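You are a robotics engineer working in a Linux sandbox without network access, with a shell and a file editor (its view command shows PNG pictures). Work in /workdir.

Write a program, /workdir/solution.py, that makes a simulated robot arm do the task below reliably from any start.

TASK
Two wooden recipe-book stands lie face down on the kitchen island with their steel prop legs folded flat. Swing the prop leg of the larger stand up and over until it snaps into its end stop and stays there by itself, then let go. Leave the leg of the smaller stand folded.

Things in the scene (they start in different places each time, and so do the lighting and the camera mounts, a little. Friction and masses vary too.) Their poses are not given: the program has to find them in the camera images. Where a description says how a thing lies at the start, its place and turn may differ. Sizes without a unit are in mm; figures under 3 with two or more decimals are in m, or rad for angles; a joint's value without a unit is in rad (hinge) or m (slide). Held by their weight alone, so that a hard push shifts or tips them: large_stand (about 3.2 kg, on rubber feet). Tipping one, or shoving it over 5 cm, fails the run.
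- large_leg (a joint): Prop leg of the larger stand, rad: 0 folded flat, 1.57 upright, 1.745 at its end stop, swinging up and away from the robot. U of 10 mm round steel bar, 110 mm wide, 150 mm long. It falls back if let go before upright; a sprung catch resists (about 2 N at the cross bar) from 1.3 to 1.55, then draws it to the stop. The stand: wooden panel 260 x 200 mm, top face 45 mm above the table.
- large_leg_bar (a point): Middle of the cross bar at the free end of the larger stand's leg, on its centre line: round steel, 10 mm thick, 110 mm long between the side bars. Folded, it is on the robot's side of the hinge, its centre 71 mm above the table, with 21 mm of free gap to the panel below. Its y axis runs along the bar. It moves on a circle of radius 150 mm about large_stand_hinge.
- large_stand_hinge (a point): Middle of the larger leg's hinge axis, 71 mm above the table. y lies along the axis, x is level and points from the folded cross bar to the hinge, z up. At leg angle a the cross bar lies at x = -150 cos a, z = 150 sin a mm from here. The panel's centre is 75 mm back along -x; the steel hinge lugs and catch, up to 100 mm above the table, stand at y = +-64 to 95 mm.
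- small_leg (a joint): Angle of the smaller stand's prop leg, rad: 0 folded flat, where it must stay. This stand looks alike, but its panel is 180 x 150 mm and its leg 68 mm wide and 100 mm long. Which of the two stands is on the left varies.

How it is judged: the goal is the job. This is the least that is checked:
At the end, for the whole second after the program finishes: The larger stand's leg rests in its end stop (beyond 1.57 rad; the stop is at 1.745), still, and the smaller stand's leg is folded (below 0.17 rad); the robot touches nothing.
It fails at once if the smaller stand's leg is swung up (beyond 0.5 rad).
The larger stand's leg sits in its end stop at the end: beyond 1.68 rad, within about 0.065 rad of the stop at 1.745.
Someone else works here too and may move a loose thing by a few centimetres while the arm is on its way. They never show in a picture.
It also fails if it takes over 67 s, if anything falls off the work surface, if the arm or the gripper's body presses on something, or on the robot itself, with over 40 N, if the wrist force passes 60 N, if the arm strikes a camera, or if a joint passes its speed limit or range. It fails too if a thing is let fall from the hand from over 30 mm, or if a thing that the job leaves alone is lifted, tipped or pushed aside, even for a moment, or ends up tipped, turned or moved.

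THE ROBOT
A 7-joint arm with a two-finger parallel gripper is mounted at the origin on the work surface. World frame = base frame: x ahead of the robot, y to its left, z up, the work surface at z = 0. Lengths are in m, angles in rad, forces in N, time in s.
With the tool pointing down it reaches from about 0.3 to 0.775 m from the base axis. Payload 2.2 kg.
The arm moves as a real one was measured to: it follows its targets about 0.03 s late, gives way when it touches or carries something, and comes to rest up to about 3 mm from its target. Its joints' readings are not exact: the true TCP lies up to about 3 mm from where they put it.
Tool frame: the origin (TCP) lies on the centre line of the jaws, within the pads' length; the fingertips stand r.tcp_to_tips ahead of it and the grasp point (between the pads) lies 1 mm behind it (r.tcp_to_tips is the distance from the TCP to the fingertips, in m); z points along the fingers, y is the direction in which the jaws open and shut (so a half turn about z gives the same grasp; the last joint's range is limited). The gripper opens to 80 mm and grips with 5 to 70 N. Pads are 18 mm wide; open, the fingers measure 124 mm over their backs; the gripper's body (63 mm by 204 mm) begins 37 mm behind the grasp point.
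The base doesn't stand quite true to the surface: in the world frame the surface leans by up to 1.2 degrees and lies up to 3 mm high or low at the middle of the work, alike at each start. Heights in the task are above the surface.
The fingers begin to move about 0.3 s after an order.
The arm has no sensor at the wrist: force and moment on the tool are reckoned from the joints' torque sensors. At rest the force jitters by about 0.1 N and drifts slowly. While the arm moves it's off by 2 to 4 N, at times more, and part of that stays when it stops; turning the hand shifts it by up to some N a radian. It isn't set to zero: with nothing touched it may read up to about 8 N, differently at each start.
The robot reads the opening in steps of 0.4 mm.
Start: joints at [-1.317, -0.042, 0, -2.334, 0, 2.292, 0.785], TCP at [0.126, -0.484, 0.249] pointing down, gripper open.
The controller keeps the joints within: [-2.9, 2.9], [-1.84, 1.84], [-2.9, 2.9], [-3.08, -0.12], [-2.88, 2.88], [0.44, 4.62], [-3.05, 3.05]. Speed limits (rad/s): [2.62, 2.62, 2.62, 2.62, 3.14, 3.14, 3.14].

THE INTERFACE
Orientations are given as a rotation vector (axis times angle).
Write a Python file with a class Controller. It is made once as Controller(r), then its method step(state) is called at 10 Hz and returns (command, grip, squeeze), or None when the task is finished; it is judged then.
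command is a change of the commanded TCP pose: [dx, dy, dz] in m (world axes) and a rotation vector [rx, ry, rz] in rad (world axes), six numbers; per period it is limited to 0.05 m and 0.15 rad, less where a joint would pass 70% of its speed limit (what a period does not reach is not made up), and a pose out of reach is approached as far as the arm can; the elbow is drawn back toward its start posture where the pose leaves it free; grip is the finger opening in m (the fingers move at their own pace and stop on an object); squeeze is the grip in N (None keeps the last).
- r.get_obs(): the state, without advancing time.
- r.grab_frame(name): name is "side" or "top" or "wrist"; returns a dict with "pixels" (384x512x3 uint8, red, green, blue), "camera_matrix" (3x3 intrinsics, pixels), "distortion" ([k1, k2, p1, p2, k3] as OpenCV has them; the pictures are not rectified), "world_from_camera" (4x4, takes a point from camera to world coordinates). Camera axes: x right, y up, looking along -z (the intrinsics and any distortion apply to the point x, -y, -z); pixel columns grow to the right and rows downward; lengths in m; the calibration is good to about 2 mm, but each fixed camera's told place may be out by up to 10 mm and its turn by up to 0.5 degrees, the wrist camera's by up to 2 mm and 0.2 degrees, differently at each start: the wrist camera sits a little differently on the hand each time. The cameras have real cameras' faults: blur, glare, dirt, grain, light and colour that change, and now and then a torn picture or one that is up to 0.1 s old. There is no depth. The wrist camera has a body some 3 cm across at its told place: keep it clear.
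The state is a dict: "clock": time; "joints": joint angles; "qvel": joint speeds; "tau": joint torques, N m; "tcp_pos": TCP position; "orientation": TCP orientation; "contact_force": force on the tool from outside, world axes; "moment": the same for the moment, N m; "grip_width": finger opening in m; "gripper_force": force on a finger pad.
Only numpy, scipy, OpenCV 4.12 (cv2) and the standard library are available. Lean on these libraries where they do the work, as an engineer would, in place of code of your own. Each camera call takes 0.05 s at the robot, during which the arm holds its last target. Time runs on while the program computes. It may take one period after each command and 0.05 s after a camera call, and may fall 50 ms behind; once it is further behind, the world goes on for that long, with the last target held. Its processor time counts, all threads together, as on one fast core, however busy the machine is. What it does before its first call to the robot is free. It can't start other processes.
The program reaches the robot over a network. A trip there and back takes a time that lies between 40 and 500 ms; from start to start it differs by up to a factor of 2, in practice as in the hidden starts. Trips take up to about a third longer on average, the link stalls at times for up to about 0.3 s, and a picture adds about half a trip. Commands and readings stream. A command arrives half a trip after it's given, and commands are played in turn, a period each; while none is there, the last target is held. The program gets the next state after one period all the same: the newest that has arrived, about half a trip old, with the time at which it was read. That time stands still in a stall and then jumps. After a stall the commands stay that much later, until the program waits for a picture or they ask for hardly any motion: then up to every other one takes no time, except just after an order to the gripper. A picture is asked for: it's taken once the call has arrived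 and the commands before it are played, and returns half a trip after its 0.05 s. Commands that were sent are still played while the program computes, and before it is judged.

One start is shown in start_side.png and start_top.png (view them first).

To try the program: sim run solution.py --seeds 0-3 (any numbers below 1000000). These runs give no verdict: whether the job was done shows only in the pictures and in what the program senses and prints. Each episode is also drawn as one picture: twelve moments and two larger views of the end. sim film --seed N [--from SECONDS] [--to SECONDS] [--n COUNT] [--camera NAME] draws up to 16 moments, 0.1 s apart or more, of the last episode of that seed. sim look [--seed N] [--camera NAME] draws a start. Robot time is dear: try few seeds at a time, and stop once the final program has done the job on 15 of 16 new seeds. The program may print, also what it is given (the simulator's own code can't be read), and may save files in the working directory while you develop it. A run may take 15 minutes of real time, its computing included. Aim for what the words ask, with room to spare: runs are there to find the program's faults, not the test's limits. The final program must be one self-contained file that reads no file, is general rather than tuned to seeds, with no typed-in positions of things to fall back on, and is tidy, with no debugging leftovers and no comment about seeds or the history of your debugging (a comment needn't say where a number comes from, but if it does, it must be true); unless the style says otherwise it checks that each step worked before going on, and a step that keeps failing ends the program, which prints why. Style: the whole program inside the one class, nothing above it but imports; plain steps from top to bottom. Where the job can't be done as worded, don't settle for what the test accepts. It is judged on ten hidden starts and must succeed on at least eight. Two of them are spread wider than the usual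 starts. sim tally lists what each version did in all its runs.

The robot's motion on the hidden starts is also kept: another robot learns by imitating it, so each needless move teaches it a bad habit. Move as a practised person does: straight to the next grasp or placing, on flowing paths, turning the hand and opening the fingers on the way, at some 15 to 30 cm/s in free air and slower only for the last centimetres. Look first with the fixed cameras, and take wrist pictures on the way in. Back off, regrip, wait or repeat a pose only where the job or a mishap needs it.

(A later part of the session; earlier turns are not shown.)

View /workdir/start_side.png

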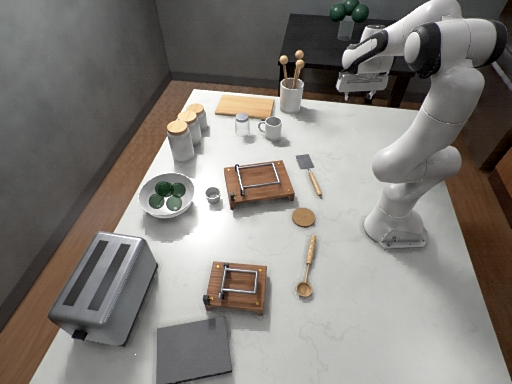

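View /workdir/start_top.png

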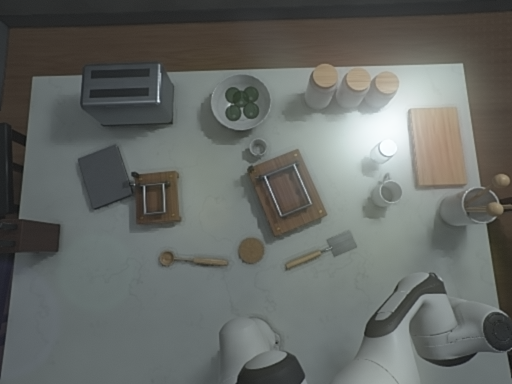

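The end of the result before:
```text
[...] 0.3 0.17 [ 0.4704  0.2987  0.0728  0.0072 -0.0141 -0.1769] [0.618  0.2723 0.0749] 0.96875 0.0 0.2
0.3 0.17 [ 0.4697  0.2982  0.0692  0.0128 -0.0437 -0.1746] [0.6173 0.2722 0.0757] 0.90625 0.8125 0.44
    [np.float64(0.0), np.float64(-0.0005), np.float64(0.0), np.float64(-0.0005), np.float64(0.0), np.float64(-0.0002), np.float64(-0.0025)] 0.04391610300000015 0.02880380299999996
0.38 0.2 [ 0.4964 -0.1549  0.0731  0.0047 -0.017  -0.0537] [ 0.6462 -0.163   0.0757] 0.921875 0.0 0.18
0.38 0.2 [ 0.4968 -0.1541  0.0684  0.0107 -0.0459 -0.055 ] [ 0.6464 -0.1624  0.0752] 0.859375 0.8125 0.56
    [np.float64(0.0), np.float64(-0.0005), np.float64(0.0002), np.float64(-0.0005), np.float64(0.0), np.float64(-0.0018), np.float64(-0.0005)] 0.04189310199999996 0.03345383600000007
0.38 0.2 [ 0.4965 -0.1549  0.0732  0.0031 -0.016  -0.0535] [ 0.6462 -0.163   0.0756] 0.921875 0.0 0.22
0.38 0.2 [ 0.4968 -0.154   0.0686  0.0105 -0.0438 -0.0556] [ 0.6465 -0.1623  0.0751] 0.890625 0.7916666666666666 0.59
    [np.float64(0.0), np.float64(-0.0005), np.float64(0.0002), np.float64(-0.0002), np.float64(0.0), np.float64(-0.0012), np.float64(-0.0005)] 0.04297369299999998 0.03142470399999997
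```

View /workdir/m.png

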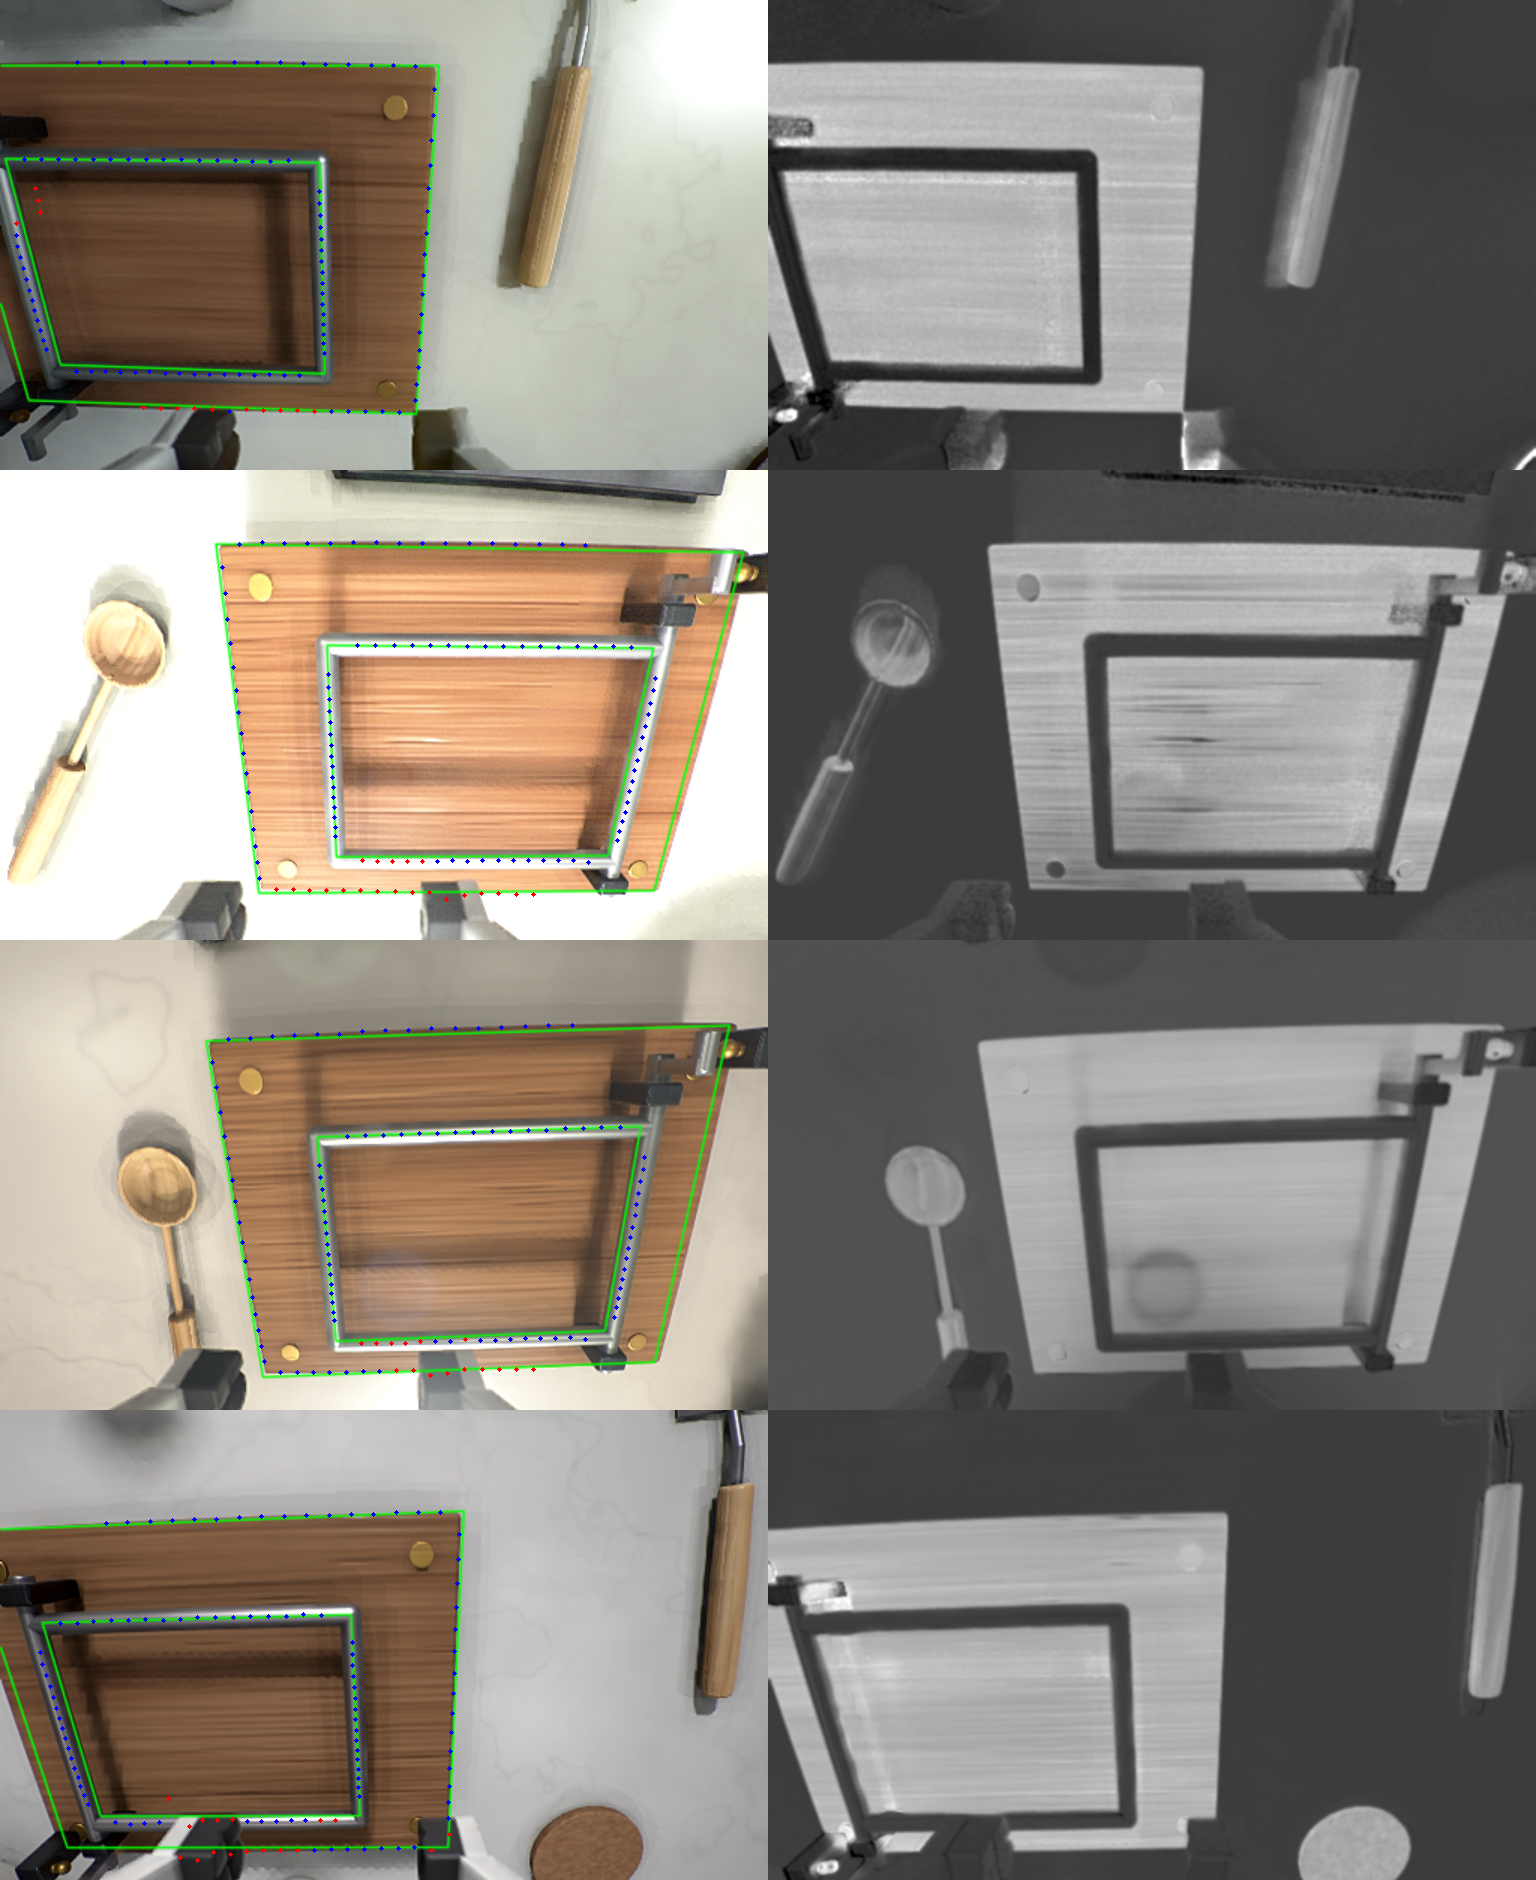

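```bash
cd /workdir; cat > solution.py <<'E'
import cv2
import numpy as np
from scipy.ndimage import gaussian_filter1d
from scipy.optimize import least_squares
from scipy.spatial.transform import Rotation


class Controller:
    """Pinches the cross bar of the larger stand's leg and carries it round the hinge.

    A stand's pose is [x, y, z, roll, pitch, yaw] of the stand frame: origin at the middle
    of the folded cross bar, x toward the hinge, y along the bar, z up.
    """

    PERIOD = 0.1
    TRIES = 3

    # The larger stand.
    PANEL_HEIGHT = 0.045
    PANEL_HALF = (0.130, 0.100)
    LEG_HEIGHT = 0.071
    LEG_LENGTH = 0.150
    LEG_HALF_WIDTH = 0.055
    BAR_RADIUS = 0.005

    # The motion.
    HOVER = (0.010, 0.0, 0.100)  # where the wrist picture is taken, in the stand frame
    OPENING = 0.055
    SQUEEZE = 15.0
    GRASP_DEPTH = 0.003          # how far the TCP reaches past the bar's centre
    RELEASE_ANGLE = 1.70         # past the catch, just short of pressing on the stop
    SEATED_ANGLE = 1.68
    FORCE_LIMIT = 15.0

    def __init__(self, r):
        self.robot = r
        self.grip = self.OPENING
        self.plan = self.run()

    def step(self, state):
        self.state = state
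        return next(self.plan, None)

    # ------------------------------------------------------------------ the job

    def run(self):
        self.take_target_from(self.state)
        stand = self.find_stand()
        if stand is None:
            print("Stopped: the fixed cameras do not show the larger stand.")
            return

        hand = self.grasp_orientation(stand, self.choose_hand_side(stand))
        yield from self.travel(self.place(stand, self.HOVER), hand)
        stand = self.measure_stand(stand)
        print(stand)
        ok = yield from self.grasp_bar(stand)
        print(ok)
        ok = yield from self.swing_leg(stand)
        print(ok)
        yield from self.let_go(0.07)
        self.robot.grab_frame("wrist")

    def choose_hand_side(self, stand):
        """Of the two grasps a half turn apart, pick the one that suits the last joint."""
        bearing = np.arctan2(stand[1], stand[0])
        self.side = -1 if bearing - stand[5] < 0.3 else 1
        return self.side

    @staticmethod
    def grasp_orientation(stand, side):
        return Rotation.from_euler("xz", [np.pi, stand[5] + side * np.pi / 2])

    def grasp_bar(self, stand):
        """Come down astride the cross bar and close on it."""
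        self.take_target_from(self.robot.get_obs())
        self.rest_force = self.state["contact_force"]
        goal = self.place(stand, [0, 0, -self.GRASP_DEPTH])
        path = self.curve(goal + [0, 0, 0.06], goal, self.grasp_orientation(stand, self.side))
        for k, u in enumerate(self.ease(0.9)):
            if u > 0.9:
                self.grip = 0.0
            yield self.command(*path(u))
        return (yield from self.wait_for(self.holds_bar, 2.5))

    def swing_leg(self, stand):
        """Carry the bar round the hinge; the round bar turns between the pads."""
        hand = self.grasp_orientation(stand, self.side)
        axis = Rotation.from_euler("xyz", stand[3:]).apply([0, 1, 0])
        reach = np.hypot(*self.place(stand, self.bar_middle(self.RELEASE_ANGLE))[:2])
        lean = np.clip((reach - 0.70) / 0.20, 0.0, 0.45)
        for u in self.ease(2.0):
            turn = Rotation.from_rotvec(-lean * u * axis) * hand
            bar = self.place(stand, self.bar_middle(u * self.RELEASE_ANGLE))
            yield self.command(bar + turn.apply([0, 0, self.GRASP_DEPTH]), turn)
        return self.holds_bar()

    def let_go(self, distance):
        self.grip = self.OPENING
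        yield from self.wait_for(lambda: self.state["grip_width"] > 0.02, 2.5)
        goal = self.position - self.orientation.apply([0, 0, distance])
        path = self.curve((self.position + goal) / 2, goal, self.orientation)
        for u in self.ease(0.7):
            yield self.command(*path(u))

    def holds_bar(self):
        return abs(self.state["grip_width"] - 2 * self.BAR_RADIUS) < 0.003

    # ------------------------------------------------------------------ moving

    def take_target_from(self, state):
        self.state = state
        self.position = np.array(state["tcp_pos"])
        self.orientation = Rotation.from_rotvec(state["orientation"])

    def command(self, position, orientation):
        change = np.r_[position - self.position, (orientation * self.orientation.inv()).as_rotvec()]
        self.position, self.orientation = position, orientation
        return change, self.grip, self.SQUEEZE

    def wait_for(self, condition, seconds):
        for _ in range(round(seconds / self.PERIOD)):
            if condition():
                return True
            yield self.command(self.position, self.orientation)
        return False

    def ease(self, seconds):
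        """Progress from 0 to 1, one value a period, with a smooth start and stop."""
        count = int(np.ceil(seconds / self.PERIOD))
        phase = (np.arange(count) + 0.5) * self.PERIOD
        speed = np.sin(np.pi / 2 * np.minimum(np.minimum(phase, phase[::-1]) / 0.6, 1.0))
        return np.cumsum(speed) / speed.sum()

    def curve(self, via, goal, orientation):
        start, first = self.position, self.orientation
        turn = (orientation * first.inv()).as_rotvec()
        if turn[2] < -2.0:
            turn *= 1 - 2 * np.pi / np.linalg.norm(turn)
        return lambda u: ((1 - u) ** 2 * start + 2 * u * (1 - u) * via + u ** 2 * goal,
                          Rotation.from_rotvec(u * turn) * first)

    def travel(self, goal, orientation):
        """Free move, bowed outward where a straight line would pass close to the base."""
        via = (self.position + goal) / 2
        radius = np.hypot(*via[:2])
        via[:2] *= 1 + 2 * max(0.0, 0.38 - radius) / radius
        seconds = 0.45 + max(np.linalg.norm(goal - self.position) / 0.28,
                             (orientation * self.orientation.inv()).magnitude() / 1.1)
        path = self.curve(via, goal, orientation)
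        for u in self.ease(seconds):
            yield self.command(*path(u))

    # ------------------------------------------------------------------ geometry

    @staticmethod
    def place(stand, points):
        return np.asarray(points) @ Rotation.from_euler("xyz", stand[3:]).as_matrix().T + stand[:3]

    def bar_middle(self, angle):
        return self.LEG_LENGTH * np.array([1 - np.cos(angle), 0.0, np.sin(angle)])

    @staticmethod
    def project(frame, points):
        pose = frame["world_from_camera"]
        x, y, z = np.moveaxis((points - pose[:3, 3]) @ pose[:3, :3] * [1, -1, -1], -1, 0)
        x, y = x / z, y / z
        k1, k2, p1, p2, k3 = frame["distortion"]
        r2 = np.minimum(x * x + y * y, 2.0)
        gain = 1 + r2 * (k1 + r2 * (k2 + r2 * k3))
        bent = np.stack([x * gain + 2 * p1 * x * y + p2 * (r2 + 2 * x * x),
                         y * gain + 2 * p2 * x * y + p1 * (r2 + 2 * y * y)], -1)
        matrix = frame["camera_matrix"]
        return (bent * np.diag(matrix)[:2] + matrix[:2, 2])

    # ------------------------------------------------------------------ seeing

    def find_stand(self):
        for camera in ("top", "side") * self.TRIES:
            stand = self.search(self.robot.grab_frame(camera), (0.15, -0.65), (0.95, 0.65),
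                                np.radians(np.arange(-60, 61, 4)))
            if stand is not None:
                return stand
        return None

    def measure_stand(self, guess):
        for _ in range(self.TRIES):
            frame = self.robot.grab_frame("wrist")
            rough = self.search(frame, guess[:2] - (0.16, 0.25), guess[:2] + (0.30, 0.25),
                                guess[5] + np.radians(np.arange(-24, 25, 3)))
            stand = None if rough is None else self.fit_leg(frame, rough)
            if stand is not None:
                return stand
        return None

    @staticmethod
    def redness(frame):
        """High on wood, low on steel and on the table, and much the same in light and shade."""
        logs = np.log(cv2.GaussianBlur(frame["pixels"].astype(np.float32), (0, 0), 0.7) + 8)
        return logs[..., 0] - (logs[..., 1] + logs[..., 2]) / 2

    def search(self, frame, low, high, yaws):
        """Match the panel's outline and the folded leg over a patch of the table."""
        cell = 0.004
        red = self.redness(frame)
        grid = np.moveaxis(np.mgrid[low[0]:high[0]:cell, low[1]:high[1]:cell], 0, -1)
        views = []
        for height in (self.PANEL_HEIGHT, self.LEG_HEIGHT):
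            pixels = self.project(frame, np.insert(grid, 2, height, axis=-1)).astype(np.float32)
            views.append(cv2.remap(red, pixels, None, cv2.INTER_LINEAR, borderMode=cv2.BORDER_REPLICATE))
        scores = np.array([
            np.sqrt(np.prod([np.maximum(cv2.filter2D(view, -1, kernel), 0)
                             for view, kernel in zip(views, self.kernels(yaw, cell))], axis=0))
            for yaw in yaws])
        turn, row, column = np.unravel_index(scores.argmax(), scores.shape)
        elsewhere = np.linalg.norm(grid - grid[row, column], axis=-1) > 0.03
        if scores.max() < 1.3 * scores[:, elsewhere].max():
            return None
        return np.r_[grid[row, column], self.LEG_HEIGHT, 0.0, 0.0, yaws[turn]]

    def kernels(self, yaw, cell):
        """Wood-minus-other contrast kernels for the panel's rim and for the leg with its hinge rod."""
        count = int(0.26 / cell)
        ahead, left = np.mgrid[-count:count + 1, -count:count + 1] * cell
        x = np.abs(ahead * np.cos(yaw) + left * np.sin(yaw) - self.LEG_LENGTH / 2)
        y = np.abs(left * np.cos(yaw) - ahead * np.sin(yaw))
        off_panel = np.maximum(x - self.PANEL_HALF[0], y - self.PANEL_HALF[1])
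        off_leg = np.abs(np.maximum(x - self.LEG_LENGTH / 2, y - self.LEG_HALF_WIDTH))
        pairs = [(np.abs(off_panel + 0.009) < 0.007, np.abs(off_panel - 0.011) < 0.007),
                 (np.abs(off_leg - 0.0115) < 0.0045, off_leg < 0.004)]
        return [(wood / wood.sum() - other / other.sum()).astype(np.float32) for wood, other in pairs]

    def fit_leg(self, frame, stand):
        """Refine the pose on the centre lines of the folded leg's three bars and its hinge rod."""
        red = self.redness(frame)
        ys, xs = np.linspace(-0.042, 0.042, 16), np.linspace(0.014, 0.136, 16)
        points = np.array([[x, y, 0] for x in (0, self.LEG_LENGTH) for y in ys]
                          + [[x, y, 0] for y in (-self.LEG_HALF_WIDTH, self.LEG_HALF_WIDTH) for x in xs])
        across = np.repeat([[1, 0, 0], [0, 1, 0]], 32, axis=0)
        along = np.repeat([[0, 1, 0], [1, 0, 0]], 32, axis=0)
        pitch = 0.0005
        offsets = np.arange(-32, 33) * pitch
        radius = round(self.BAR_RADIUS / pitch)
        for window in (0.008, 0.003):
            scans = self.project(frame, self.place(stand, points[:, None] + offsets[:, None] * across[:, None]))
            profiles = cv2.remap(red, scans.astype(np.float32), None, cv2.INTER_LINEAR, borderValue=np.nan)
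            slope = np.nan_to_num(gaussian_filter1d(profiles, 1.5, axis=1, order=1))
            trough = np.minimum(-np.roll(slope, radius, 1), np.roll(slope, -radius, 1)) * (np.abs(offsets) <= window)
            clear = trough.max(1) > 0.3 * np.median(trough.max(1))
            seen = scans[np.arange(len(points)), trough.argmax(1)]
            tangent = self.project(frame, self.place(stand, points + 0.001 * along)) - scans[:, len(offsets) // 2]
            normal = tangent[:, ::-1] * [1, -1] / np.linalg.norm(tangent, axis=1, keepdims=True)

            def misses(pose):
                return np.sum((self.project(frame, self.place(pose, points)) - seen) * normal, axis=1)

            stand = least_squares(lambda pose: np.r_[misses(pose)[clear], pose[3:5] / 0.02], stand,
                                  loss="cauchy", f_scale=0.7, x_scale=[0.001] * 3 + [0.01] * 3, max_nfev=20).x
        agree = (clear & (np.abs(misses(stand)) < 1.5)).reshape(4, -1).mean(axis=1)
        plausible = abs(stand[2] - self.LEG_HEIGHT) < 0.015 and np.abs(stand[3:5]).max() < 0.06
        return stand if plausible and agree.mean() > 0.7 and agree.min() > 0.25 else None
E
cat > devtail.py <<'E'


import pickle, time
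_Base = Controller
class _R:
    def __init__(s, r, c): s.r, s.c = r, c; s.tcp_to_tips = r.tcp_to_tips
    def get_obs(s): return s.r.get_obs()
    def grab_frame(s, n):
        f = s.r.grab_frame(n); o = s.r.get_obs(); s.c.log['fr'].append((n, f, o)); return f
class Controller(_Base):
    def __init__(s, r):
        np.set_printoptions(precision=4, suppress=True, linewidth=160)
        s.log = {'fr': [], 'st': [], 'stand': []}
        super().__init__(_R(r, s))
    def find_stand(s):
        v = super().find_stand(); s.log['top'] = v; print('fixed', v, len(s.log['fr'])); return v
    def measure_stand(s, g):
        v = super().measure_stand(g); s.log['stand'].append(v)
        print('wrist', v, 'shift', None if v is None else (v-g)[[0,1,5]], len(s.log['fr'])); return v
    def step(s, st):
        out = super().step(st)
        s.log['st'].append((st, s.position.copy(), s.grip))
        if out is None:
            t = s.log['top']; name = 'x' if t is None else f'{t[0]:.3f}_{t[1]:.3f}'
            pickle.dump(s.log, open(f'/workdir/data/run_{name}.pk', 'wb')); print('log', name)
        return out
E
cat solution.py devtail.py > dev.py; sim run dev.py --seeds 0-1
```

```text
seed 0: ran (12.42 s, 0.34 s of it while the program computed)
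  peaks (forces smoothed over 0.04 s; joint_speed as a share of its limit): {'wrist_N': 10.82, 'joint_speed': 0.27}
  printed:
    fixed [0.474  0.274  0.071  0.     0.     0.2094] 1
    wrist [ 0.4647  0.2761  0.0742 -0.0012 -0.0005  0.2021] shift [-0.0093  0.0021 -0.0073] 2
    [ 0.4647  0.2761  0.0742 -0.0012 -0.0005  0.2021]
    True
    True
    log 0.474_0.274
seed 1: ran (10.07 s, 0.31 s of it while the program computed)
  peaks (forces smoothed over 0.04 s; joint_speed as a share of its limit): {'wrist_N': 5.19, 'joint_speed': 0.31}
  printed:
    fixed [ 0.354  -0.29    0.071   0.      0.     -0.2094] 1
    wrist [ 0.3656 -0.3034  0.0676  0.0079 -0.0247 -0.2385] shift [ 0.0116 -0.0134 -0.0291] 2
    [ 0.3656 -0.3034  0.0676  0.0079 -0.0247 -0.2385]
    True
    True
    log 0.354_-0.290
seed 0 drawn, picture: /workdir/pics/film_8_0.png
seed 1 drawn, picture: /workdir/pics/film_8_1.png
2 run
```

View /workdir/pics/film_8_0.png

```bash
cd /workdir; cat > tr.py <<'E'
import pickle,sys,numpy as np
from scipy.spatial.transform import Rotation
np.set_printoptions(precision=1,suppress=True,linewidth=160)
l=pickle.load(open(sys.argv[1],'rb')); q=l['stand'][-1]; R=Rotation.from_euler('xyz',q[3:]).as_matrix()
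t0=l['fr'][1][2]['clock']; f0=l['fr'][1][2]['contact_force']
for st,p,g in l['st']:
    if st['clock']<t0-.8: continue
    a=(st['tcp_pos']-q[:3])@R*1000; c=(p-q[:3])@R*1000
    print(f"{st['clock']:.2f} cmd{c} g{g*1000:.0f} at{a} ang {np.arctan2(a[2]+3,150-a[0]):.2f} r {np.hypot(a[2]+3,150-a[0]):.1f} w{st['grip_width']*1000:.1f} gf{st['gripper_force']:.1f} F{(st['contact_force']-f0)@R}")
E
python3 tr.py data/run_0.474_0.274.pk; python3 tr.py data/run_0.354_-0.290.pk; python3 -c "
import pickle,glob,cv2,numpy as np
cv2.imwrite('m.png',np.hstack([cv2.resize(pickle.load(open(f,'rb'))['fr'][-1][1]['pixels'][:,:,::-1],None,fx=1.5,fy=1.5) for f in sorted(glob.glob('data/run*'))]))"
```

View /workdir/m.png

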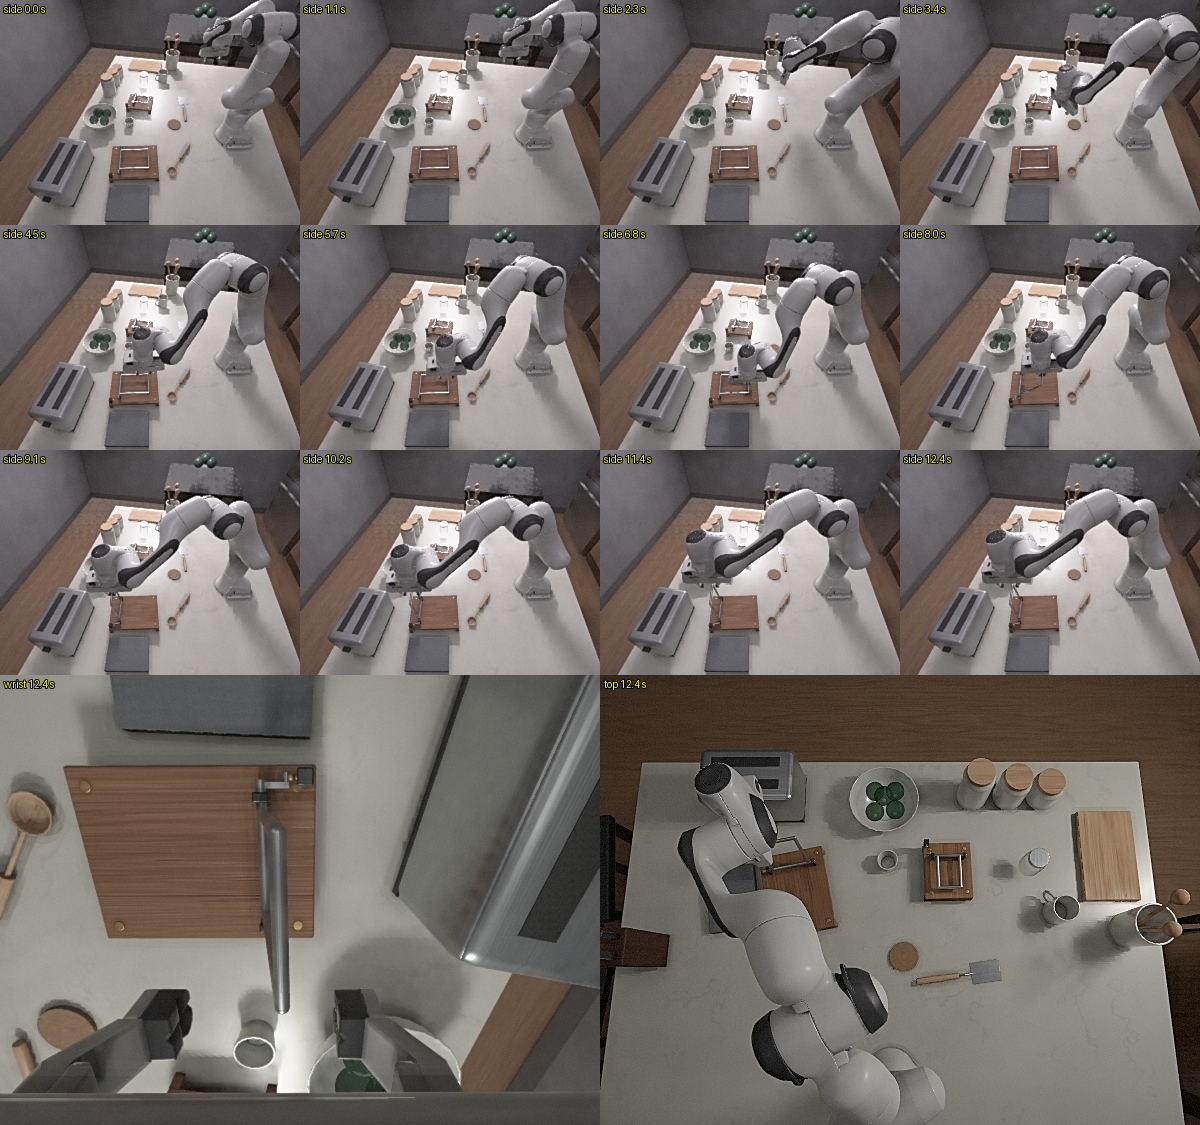

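```text
4.01 cmd[18.8 -4.  96.8] g55 at[-21.2 -95.  106.2] ang 0.57 r 203.0 w54.9 gf0.0 F[-1.4  1.7 -0.5]
4.10 cmd[17.9 -4.9 94.6] g55 at[-11.2 -72.5 103.9] ang 0.59 r 193.4 w54.9 gf0.0 F[-1.2  0.6 -0.6]
4.96 cmd[15.  -4.1 88. ] g55 at[18.9 -5.2 96.8] ang 0.65 r 164.8 w54.9 gf0.0 F[-0.   0.4  0. ]
5.06 cmd[11.  -3.  76.9] g55 at[18.9 -5.2 96.8] ang 0.65 r 164.8 w54.9 gf0.0 F[-0.1  0.2 -0.2]
5.12 cmd[ 6.7 -1.9 61.5] g55 at[18.9 -5.2 96.8] ang 0.65 r 164.8 w54.9 gf0.0 F[-0.3  0.2 -0.1]
5.24 cmd[ 3.1 -0.9 42.1] g55 at[18.9 -5.2 96.8] ang 0.65 r 164.8 w54.9 gf0.0 F[-0.2  0.2  0.1]
5.35 cmd[ 1.1 -0.3 24.2] g55 at[18.6 -5.4 96.4] ang 0.65 r 164.7 w54.9 gf0.0 F[0.3 0.6 0.8]
5.47 cmd[ 0.2 -0.1  9.7] g55 at[15.7 -5.2 91.7] ang 0.61 r 164.3 w54.9 gf0.0 F[0.7 0.2 1.6]
5.53 cmd[ 0.  -0.   0.3] g0 at[12.9 -4.  85.6] ang 0.57 r 163.2 w54.9 gf0.0 F[ 1.  -0.4  0.8]
5.65 cmd[-0.  0. -3.] g0 at[ 7.  -2.  68.9] ang 0.47 r 160.1 w54.9 gf0.0 F[-0.   0.6  0.8]
5.74 cmd[-0.  0. -3.] g0 at[ 3.2 -1.5 52.4] ang 0.36 r 156.9 w54.9 gf0.0 F[1.1 0.3 1.5]
5.84 cmd[-0.  0. -3.] g0 at[ 0.1 -0.7 32.2] ang 0.23 r 153.9 w54.9 gf0.0 F[ 1.   0.8 -0. ]
5.95 cmd[-0.  0. -3.] g0 at[-1.3 -0.3 13.4] ang 0.11 r 152.2 w54.9 gf0.0 F[ 0.9 -0.1 -0.9]
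6.01 cmd[-0.  0. -3.] g0 at[-1.6 -0.4  6. ] ang 0.06 r 151.9 w54.9 gf0.0 F[ 0.5  1.2 -1.1]
6.17 cmd[-0.  0. -3.] g0 at[-1.  -0.5 -3.4] ang -0.00 r 151.0 w54.9 gf0.0 F[ 0.7  1.4 -0.9]
6.26 cmd[-0.  0. -3.] g0 at[-0.4 -0.3 -3.5] ang -0.00 r 150.4 w54.9 gf0.0 F[ 0.8  0.9 -0.9]
6.34 cmd[-0.  0. -3.] g0 at[-0.  -0.  -3.3] ang -0.00 r 150.0 w50.2 gf0.0 F[ 1.   1.2 -0.8]
6.47 cmd[-0.  0. -3.] g0 at[-0.1 -0.1 -3.4] ang -0.00 r 150.1 w38.3 gf0.0 F[ 0.7  1.1 -0.5]
6.56 cmd[-0.  0. -3.] g0 at[-0.1 -0.1 -3.4] ang -0.00 r 150.1 w29.2 gf0.0 F[ 0.7  0.9 -0.8]
6.65 cmd[-0.  0. -3.] g0 at[ 0.  -0.1 -3.3] ang -0.00 r 150.0 w20.1 gf0.0 F[ 0.7  1.1 -0.8]
6.75 cmd[ 0.   0.  -0.9] g0 at[-1.6 -0.  -3.7] ang -0.00 r 151.6 w10.3 gf3.1 F[-6.3 -0.   5.5]
6.86 cmd[0.2 0.  5.4] g0 at[-1.9 -0.1 -3.3] ang -0.00 r 151.9 w9.5 gf15.0 F[-2.7  2.  -2.3]
6.93 cmd[ 1.1  0.  15.2] g0 at[-1.9 -0.1 -3.4] ang -0.00 r 151.9 w9.5 gf15.0 F[-2.3  1.8 -1.9]
7.02 cmd[ 3.2  0.  28. ] g0 at[-1.9 -0.1 -3.6] ang -0.00 r 151.9 w9.5 gf15.0 F[-3.8  1.2  0.7]
7.16 cmd[ 7.1  0.  42.5] g0 at[-1.9 -0.1 -3.6] ang -0.00 r 151.9 w9.5 gf15.0 F[-3.5  1.2  0.4]
7.26 cmd[12.8  0.  57.6] g0 at[-1.9 -0.1 -3.3] ang -0.00 r 151.9 w9.5 gf15.0 F[-3.8  1.  -2.5]
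7.35 cmd[20.2  0.  72.1] g0 at[-1.8 -0.1 -1. ] ang 0.01 r 151.8 w9.5 gf15.0 F[-4.2  0.5 -3.8]
7.46 cmd[29.1  0.  85.7] g0 at[-1.4 -0.1  8.3] ang 0.07 r 151.9 w9.5 gf15.0 F[-4.8 -0.7 -4.1]
7.57 cmd[39.4  0.  98.3] g0 at[ 0.2 -0.2 23.3] ang 0.17 r 152.1 w9.5 gf15.0 F[-3.9  0.5 -2.3]
7.66 cmd[ 51.    0.  109.7] g0 at[ 3.  -0.3 37.2] ang 0.27 r 152.4 w9.5 gf15.0 F[-3.8  0.5 -2.1]
7.70 cmd[ 63.8   0.  119.8] g0 at[ 4.8 -0.3 43.5] ang 0.31 r 152.5 w9.5 gf15.0 F[-5.1  0.6 -1.8]
7.84 cmd[ 77.6   0.  128.4] g0 at[12.9 -0.3 65. ] ang 0.46 r 153.0 w9.5 gf15.0 F[-6.9 -0.1  0.9]
7.97 cmd[ 92.3   0.  135.4] g0 at[23.1 -0.3 83.6] ang 0.60 r 153.6 w9.5 gf15.0 F[-8.4 -0.6  2.1]
8.06 cmd[107.6   0.  140.9] g0 at[32.  -0.3 96. ] ang 0.70 r 154.1 w9.5 gf15.0 F[-8.  -0.   3.9]
8.15 cmd[123.3   0.  144.6] g0 at[ 42.4  -0.3 108.2] ang 0.80 r 154.7 w9.5 gf15.0 F[-6.6  0.6  3.6]
8.23 cmd[138.2   0.  146.5] g0 at[ 52.8  -0.3 118. ] ang 0.89 r 155.2 w9.5 gf15.0 F[-7.9 -0.1  5.8]
8.33 cmd[151.1   0.  147. ] g0 at[ 65.9  -0.3 128.1] ang 1.00 r 155.8 w9.5 gf15.0 F[-8.1 -0.6  8.5]
8.43 cmd[161.1   0.  146.6] g0 at[ 80.7  -0.2 136.9] ang 1.11 r 156.1 w9.5 gf15.0 F[-6.2  0.5  8.1]
8.50 cmd[167.3   0.  146. ] g0 at[ 91.1  -0.2 141.3] ang 1.18 r 155.8 w9.5 gf15.0 F[-4.5  1.3  8.5]
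8.64 cmd[169.4   0.  145.7] g0 at[113.6  -0.2 147.9] ang 1.33 r 155.2 w9.5 gf15.0 F[-5.1  1.4  7.2]
8.77 cmd[169.4   0.  145.7] g55 at[133.   -0.1 150.5] ang 1.46 r 154.5 w9.5 gf15.0 F[-2.2  1.1  5.5]
8.85 cmd[169.4   0.  145.7] g55 at[145.4  -0.  150.9] ang 1.54 r 154.0 w9.5 gf15.0 F[-0.9  2.1  6.3]
8.96 cmd[169.4   0.  145.7] g55 at[158.5   0.  150.2] ang 1.63 r 153.4 w9.5 gf15.0 F[-0.2  1.   5.8]
9.06 cmd[169.4   0.  145.7] g55 at[166.5   0.1 149.2] ang 1.68 r 153.1 w9.5 gf15.0 F[-0.3  1.1  5.2]
9.15 cmd[169.4   0.  145.7] g55 at[170.1   0.1 148.6] ang 1.70 r 153.0 w9.5 gf15.0 F[0.7 1.  4.6]
9.26 cmd[169.4   0.  145.7] g55 at[170.5   0.1 148.5] ang 1.71 r 152.9 w9.5 gf15.0 F[0.1 0.4 5.6]
9.36 cmd[169.4   0.  145.7] g55 at[170.5   0.1 148.5] ang 1.71 r 152.9 w9.5 gf15.0 F[0.2 0.6 5.3]
9.45 cmd[169.4   0.  145.7] g55 at[170.5   0.1 148.5] ang 1.71 r 152.9 w9.5 gf15.0 F[0.3 0.5 5.3]
9.54 cmd[169.4   0.  145.7] g55 at[170.2  -0.  147.5] ang 1.70 r 151.8 w14.2 gf0.9 F[1.2 0.4 1.3]
9.64 cmd[169.3  -0.  148.8] g55 at[169.3  -0.4 145.6] ang 1.70 r 149.9 w23.7 gf0.0 F[-0.2 -0.3 -0.1]
9.74 cmd[169.2  -0.  157.6] g55 at[169.2  -0.4 145.5] ang 1.70 r 149.7 w33.6 gf0.0 F[-0.5 -0.2  0.4]
9.86 cmd[169.   -0.  171.6] g55 at[169.2  -0.3 145.4] ang 1.70 r 149.7 w45.0 gf0.0 F[-0.6 -0.4  0.3]
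9.97 cmd[168.8  -0.1 189.9] g55 at[169.2  -0.3 145.4] ang 1.70 r 149.6 w53.7 gf0.0 F[-0.5 -0.7  0.3]
10.04 cmd[168.6  -0.1 203.9] g55 at[169.2  -0.4 145.4] ang 1.70 r 149.6 w54.5 gf0.0 F[-0.6 -0.5  0.6]
10.12 cmd[168.5  -0.1 212.7] g55 at[169.4  -0.3 145.6] ang 1.70 r 149.9 w54.9 gf0.0 F[-0.1 -0.5  0.1]
10.26 cmd[168.5  -0.1 215.7] g55 at[170.3  -0.1 151.9] ang 1.70 r 156.2 w54.9 gf0.0 F[ 0.1 -0.6 -1.9]
10.34 cmd[168.5  -0.1 215.7] g55 at[170.2  -0.2 162.6] ang 1.69 r 166.8 w54.9 gf0.0 F[ 0.2  0.2 -1.8]
1.85 cmd[-10.    0.8 107.1] g55 at[-66.7 -72.9 134.2] ang 0.56 r 256.5 w54.9 gf0.0 F[ 0.7 -0.9  0.5]
1.95 cmd[ -3.9   8.7 104.3] g55 at[-50.8 -52.3 126.6] ang 0.57 r 239.0 w54.9 gf0.0 F[ 1.3 -0.7  0.9]
2.03 cmd[ -1.9  11.4 103.4] g55 at[-38.3 -35.5 120.5] ang 0.58 r 225.1 w54.9 gf0.0 F[ 1.5 -0.2  0.4]
2.12 cmd[ -1.9  10.5 101.1] g55 at[-26.1 -18.6 114.6] ang 0.59 r 211.8 w54.9 gf0.0 F[ 0.8 -1.5  0.3]
2.82 cmd[-1.3  8.9 93.4] g55 at[ -2.   11.1 103.7] ang 0.61 r 185.7 w54.9 gf0.0 F[-0.1  0.  -0.1]
2.87 cmd[-0.7  6.7 80.9] g55 at[ -2.   11.1 103.7] ang 0.61 r 185.7 w54.9 gf0.0 F[-0.1  0.4 -0.1]
2.95 cmd[-0.   4.2 63.9] g55 at[ -2.   11.1 103.7] ang 0.61 r 185.7 w54.9 gf0.0 F[ 0.1  0.3 -0.3]
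3.11 cmd[ 0.4  2.  43.2] g55 at[ -2.1  10.9 102.6] ang 0.61 r 185.2 w54.9 gf0.0 F[-0.1  0.4  0.8]
3.22 cmd[ 0.4  0.8 24.6] g55 at[-2.1  9.7 95.3] ang 0.57 r 181.1 w54.9 gf0.0 F[0.8 0.3 2.5]
3.30 cmd[0.3 0.2 9.8] g55 at[-1.9  7.8 84.2] ang 0.52 r 175.1 w54.9 gf0.0 F[ 0.1 -1.2  2. ]
3.42 cmd[0.1 0.  0.3] g0 at[-1.2  4.7 63.8] ang 0.42 r 165.3 w54.9 gf0.0 F[0.5 0.1 1.5]
3.52 cmd[-0.  0. -3.] g0 at[-0.8  2.5 44.8] ang 0.31 r 158.2 w54.9 gf0.0 F[1.3 0.7 0.8]
3.62 cmd[-0.  0. -3.] g0 at[-0.8  1.4 24.8] ang 0.18 r 153.3 w54.9 gf0.0 F[ 1.4 -0.7 -0.3]
3.72 cmd[-0.  0. -3.] g0 at[-0.7  0.7  8.6] ang 0.08 r 151.1 w54.9 gf0.0 F[ 0.5 -0.5 -0.9]
3.81 cmd[-0.  0. -3.] g0 at[-0.4  0.3 -0.3] ang 0.02 r 150.5 w54.9 gf0.0 F[-0.4  0.4 -1.3]
3.90 cmd[-0.  0. -3.] g0 at[-0.2  0.2 -3.5] ang -0.00 r 150.2 w54.9 gf0.0 F[-0.1  0.1  0.2]
3.98 cmd[-0.  0. -3.] g0 at[ 0.1  0.  -3.5] ang -0.00 r 149.9 w54.9 gf0.0 F[-0.1  0.2  0.7]
4.11 cmd[-0.  0. -3.] g0 at[ 0.4 -0.2 -3.4] ang -0.00 r 149.6 w47.4 gf0.0 F[0.1 0.6 0.2]
4.22 cmd[-0.  0. -3.] g0 at[ 0.3 -0.4 -3.5] ang -0.00 r 149.8 w36.7 gf0.0 F[-0.3 -0.2  0.2]
4.32 cmd[-0.  0. -3.] g0 at[ 0.3 -0.1 -3.6] ang -0.00 r 149.7 w26.9 gf0.0 F[-0.3  0.2  0.3]
4.40 cmd[-0.  0. -3.] g0 at[ 0.4  0.  -3.7] ang -0.00 r 149.6 w18.6 gf0.0 F[-0.6  0.   0.1]
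4.52 cmd[-0.1 -0.  -0.9] g0 at[-0.2 -0.2 -3.7] ang -0.00 r 150.2 w9.5 gf15.0 F[-1.5  1.7  0.4]
4.60 cmd[ 0.2 -0.   5.4] g0 at[-0.2 -0.1 -3.7] ang -0.00 r 150.2 w9.5 gf15.0 F[-0.4 -0.2 -0.9]
4.69 cmd[ 1.  -0.  15.2] g0 at[-0.2 -0.1 -3.7] ang -0.00 r 150.2 w9.5 gf15.0 F[-1.1 -0.   0.4]
4.81 cmd[ 3.2 -0.  28. ] g0 at[-0.2 -0.1 -3.7] ang -0.00 r 150.2 w9.5 gf15.0 F[-1.1  0.1  0.3]
4.92 cmd[ 7.  -0.  42.5] g0 at[-0.2 -0.1 -3.5] ang -0.00 r 150.2 w9.5 gf15.0 F[-2.   0.5 -1.5]
5.00 cmd[12.7 -0.  57.6] g0 at[-0.1 -0.2 -2.2] ang 0.01 r 150.1 w9.5 gf15.0 F[-2.1 -0.  -2.5]
5.11 cmd[20.1 -0.  72.1] g0 at[ 0.3 -0.3  5.2] ang 0.05 r 149.9 w9.5 gf15.0 F[-1.7  1.4 -2.2]
5.21 cmd[29.  -0.  85.7] g0 at[ 1.6 -0.3 17.4] ang 0.14 r 149.8 w9.5 gf15.0 F[-1.1  2.  -1.6]
5.29 cmd[39.3 -0.  98.3] g0 at[ 3.8 -0.3 29.5] ang 0.22 r 149.8 w9.5 gf15.0 F[-0.7  0.6 -1.9]
5.40 cmd[ 50.9  -0.  109.7] g0 at[ 8.4 -0.3 45.8] ang 0.33 r 149.7 w9.5 gf15.0 F[ 0.1 -0.1 -1. ]
5.50 cmd[ 63.7  -0.  119.8] g0 at[14.5 -0.3 60.8] ang 0.44 r 149.8 w9.5 gf15.0 F[-1.  -0.2 -1.6]
5.62 cmd[ 77.5  -0.  128.4] g0 at[23.6 -0.3 77.7] ang 0.57 r 149.9 w9.5 gf15.0 F[-2.3 -0.1 -1. ]
5.70 cmd[ 92.2  -0.  135.4] g0 at[31.2 -0.3 88.8] ang 0.66 r 150.1 w9.5 gf15.0 F[-2.3 -0.  -0. ]
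5.82 cmd[107.5  -0.  140.9] g0 at[ 43.3  -0.3 103.1] ang 0.78 r 150.5 w9.5 gf15.0 F[-2.7 -0.   0.1]
5.91 cmd[123.2  -0.  144.6] g0 at[ 54.5  -0.2 113.9] ang 0.89 r 150.9 w9.5 gf15.0 F[-1.5  0.4 -0.8]
6.00 cmd[138.1  -0.  146.5] g0 at[ 66.3  -0.2 123.1] ang 0.98 r 151.3 w9.5 gf15.0 F[-3.5 -1.4  0.7]
6.11 cmd[151.  -0. 147.] g0 at[ 81.   -0.1 132.3] ang 1.10 r 151.9 w9.5 gf15.0 F[-3.4 -0.   1.9]
6.17 cmd[160.9  -0.  146.6] g0 at[ 91.1  -0.1 137.4] ang 1.17 r 152.3 w9.5 gf15.0 F[-3.8 -1.1  3.3]
6.30 cmd[167.1  -0.  146. ] g0 at[110.6   0.  144.4] ang 1.31 r 152.5 w9.5 gf15.0 F[-3.5 -0.6  3.4]
6.40 cmd[169.3  -0.  145.8] g0 at[125.9   0.  147.3] ang 1.41 r 152.2 w9.5 gf15.0 F[-4.3 -1.3  5.1]
6.50 cmd[169.3  -0.  145.8] g55 at[140.9   0.1 148.5] ang 1.51 r 151.8 w9.5 gf15.0 F[-0.6 -1.5  4.4]
6.61 cmd[169.3  -0.  145.8] g55 at[155.1   0.1 148.2] ang 1.60 r 151.3 w9.5 gf15.0 F[ 0.7 -0.8  3.7]
6.70 cmd[169.3  -0.  145.8] g55 at[163.8   0.2 147.4] ang 1.66 r 151.1 w9.5 gf15.0 F[ 0.5 -0.9  4.4]
6.82 cmd[169.3  -0.  145.8] g55 at[169.7   0.1 146.6] ang 1.70 r 150.9 w9.5 gf15.0 F[ 1.6 -0.   3.2]
6.91 cmd[169.3  -0.  145.8] g55 at[170.5   0.1 146.5] ang 1.71 r 150.9 w9.5 gf15.0 F[1.  0.5 2.4]
7.01 cmd[169.3  -0.  145.8] g55 at[170.5   0.1 146.4] ang 1.71 r 150.8 w9.5 gf15.0 F[1.4 0.6 3.4]
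7.10 cmd[169.3  -0.  145.8] g55 at[170.5   0.1 146.4] ang 1.71 r 150.8 w9.5 gf15.0 F[1.4 0.7 3.3]
7.19 cmd[169.3  -0.  145.8] g55 at[170.5   0.1 146.2] ang 1.71 r 150.6 w11.5 gf0.7 F[1.4 0.3 1.2]
7.28 cmd[169.3  -0.  145.8] g55 at[170.3   0.  145.8] ang 1.71 r 150.2 w18.6 gf0.6 F[ 1.8  0.1 -0.2]
7.42 cmd[169.3   0.  148.8] g55 at[170.   -0.3 145.3] ang 1.70 r 149.7 w32.8 gf0.0 F[ 0.2 -0.6  0.9]
7.52 cmd[169.5   0.1 157.6] g55 at[169.8  -0.7 145.3] ang 1.70 r 149.6 w42.7 gf0.0 F[-0.  -0.5  0.9]
7.62 cmd[169.9   0.2 171.6] g55 at[169.9  -0.5 145.2] ang 1.70 r 149.6 w52.1 gf0.0 F[ 0.  -0.2  0.8]
7.65 cmd[170.3   0.3 189.9] g55 at[169.9  -0.4 145.2] ang 1.70 r 149.6 w53.7 gf0.0 F[ 0.5 -0.5  0.8]
7.81 cmd[170.7   0.4 203.9] g55 at[170.   -0.5 145.4] ang 1.70 r 149.7 w54.9 gf0.0 F[ 0.5 -0.3  0.4]
7.89 cmd[170.9   0.5 212.7] g55 at[170.5  -0.7 147.7] ang 1.71 r 152.1 w54.9 gf0.0 F[ 1.  -0.9 -1.1]
7.99 cmd[171.    0.5 215.7] g55 at[171.   -0.8 157.3] ang 1.70 r 161.6 w54.9 gf0.0 F[ 2.2 -1.  -0.5]
8.10 cmd[171.    0.5 215.7] g55 at[171.4  -0.5 175.7] ang 1.69 r 180.0 w54.9 gf0.0 F[ 1.  -0.9 -0.3]
```

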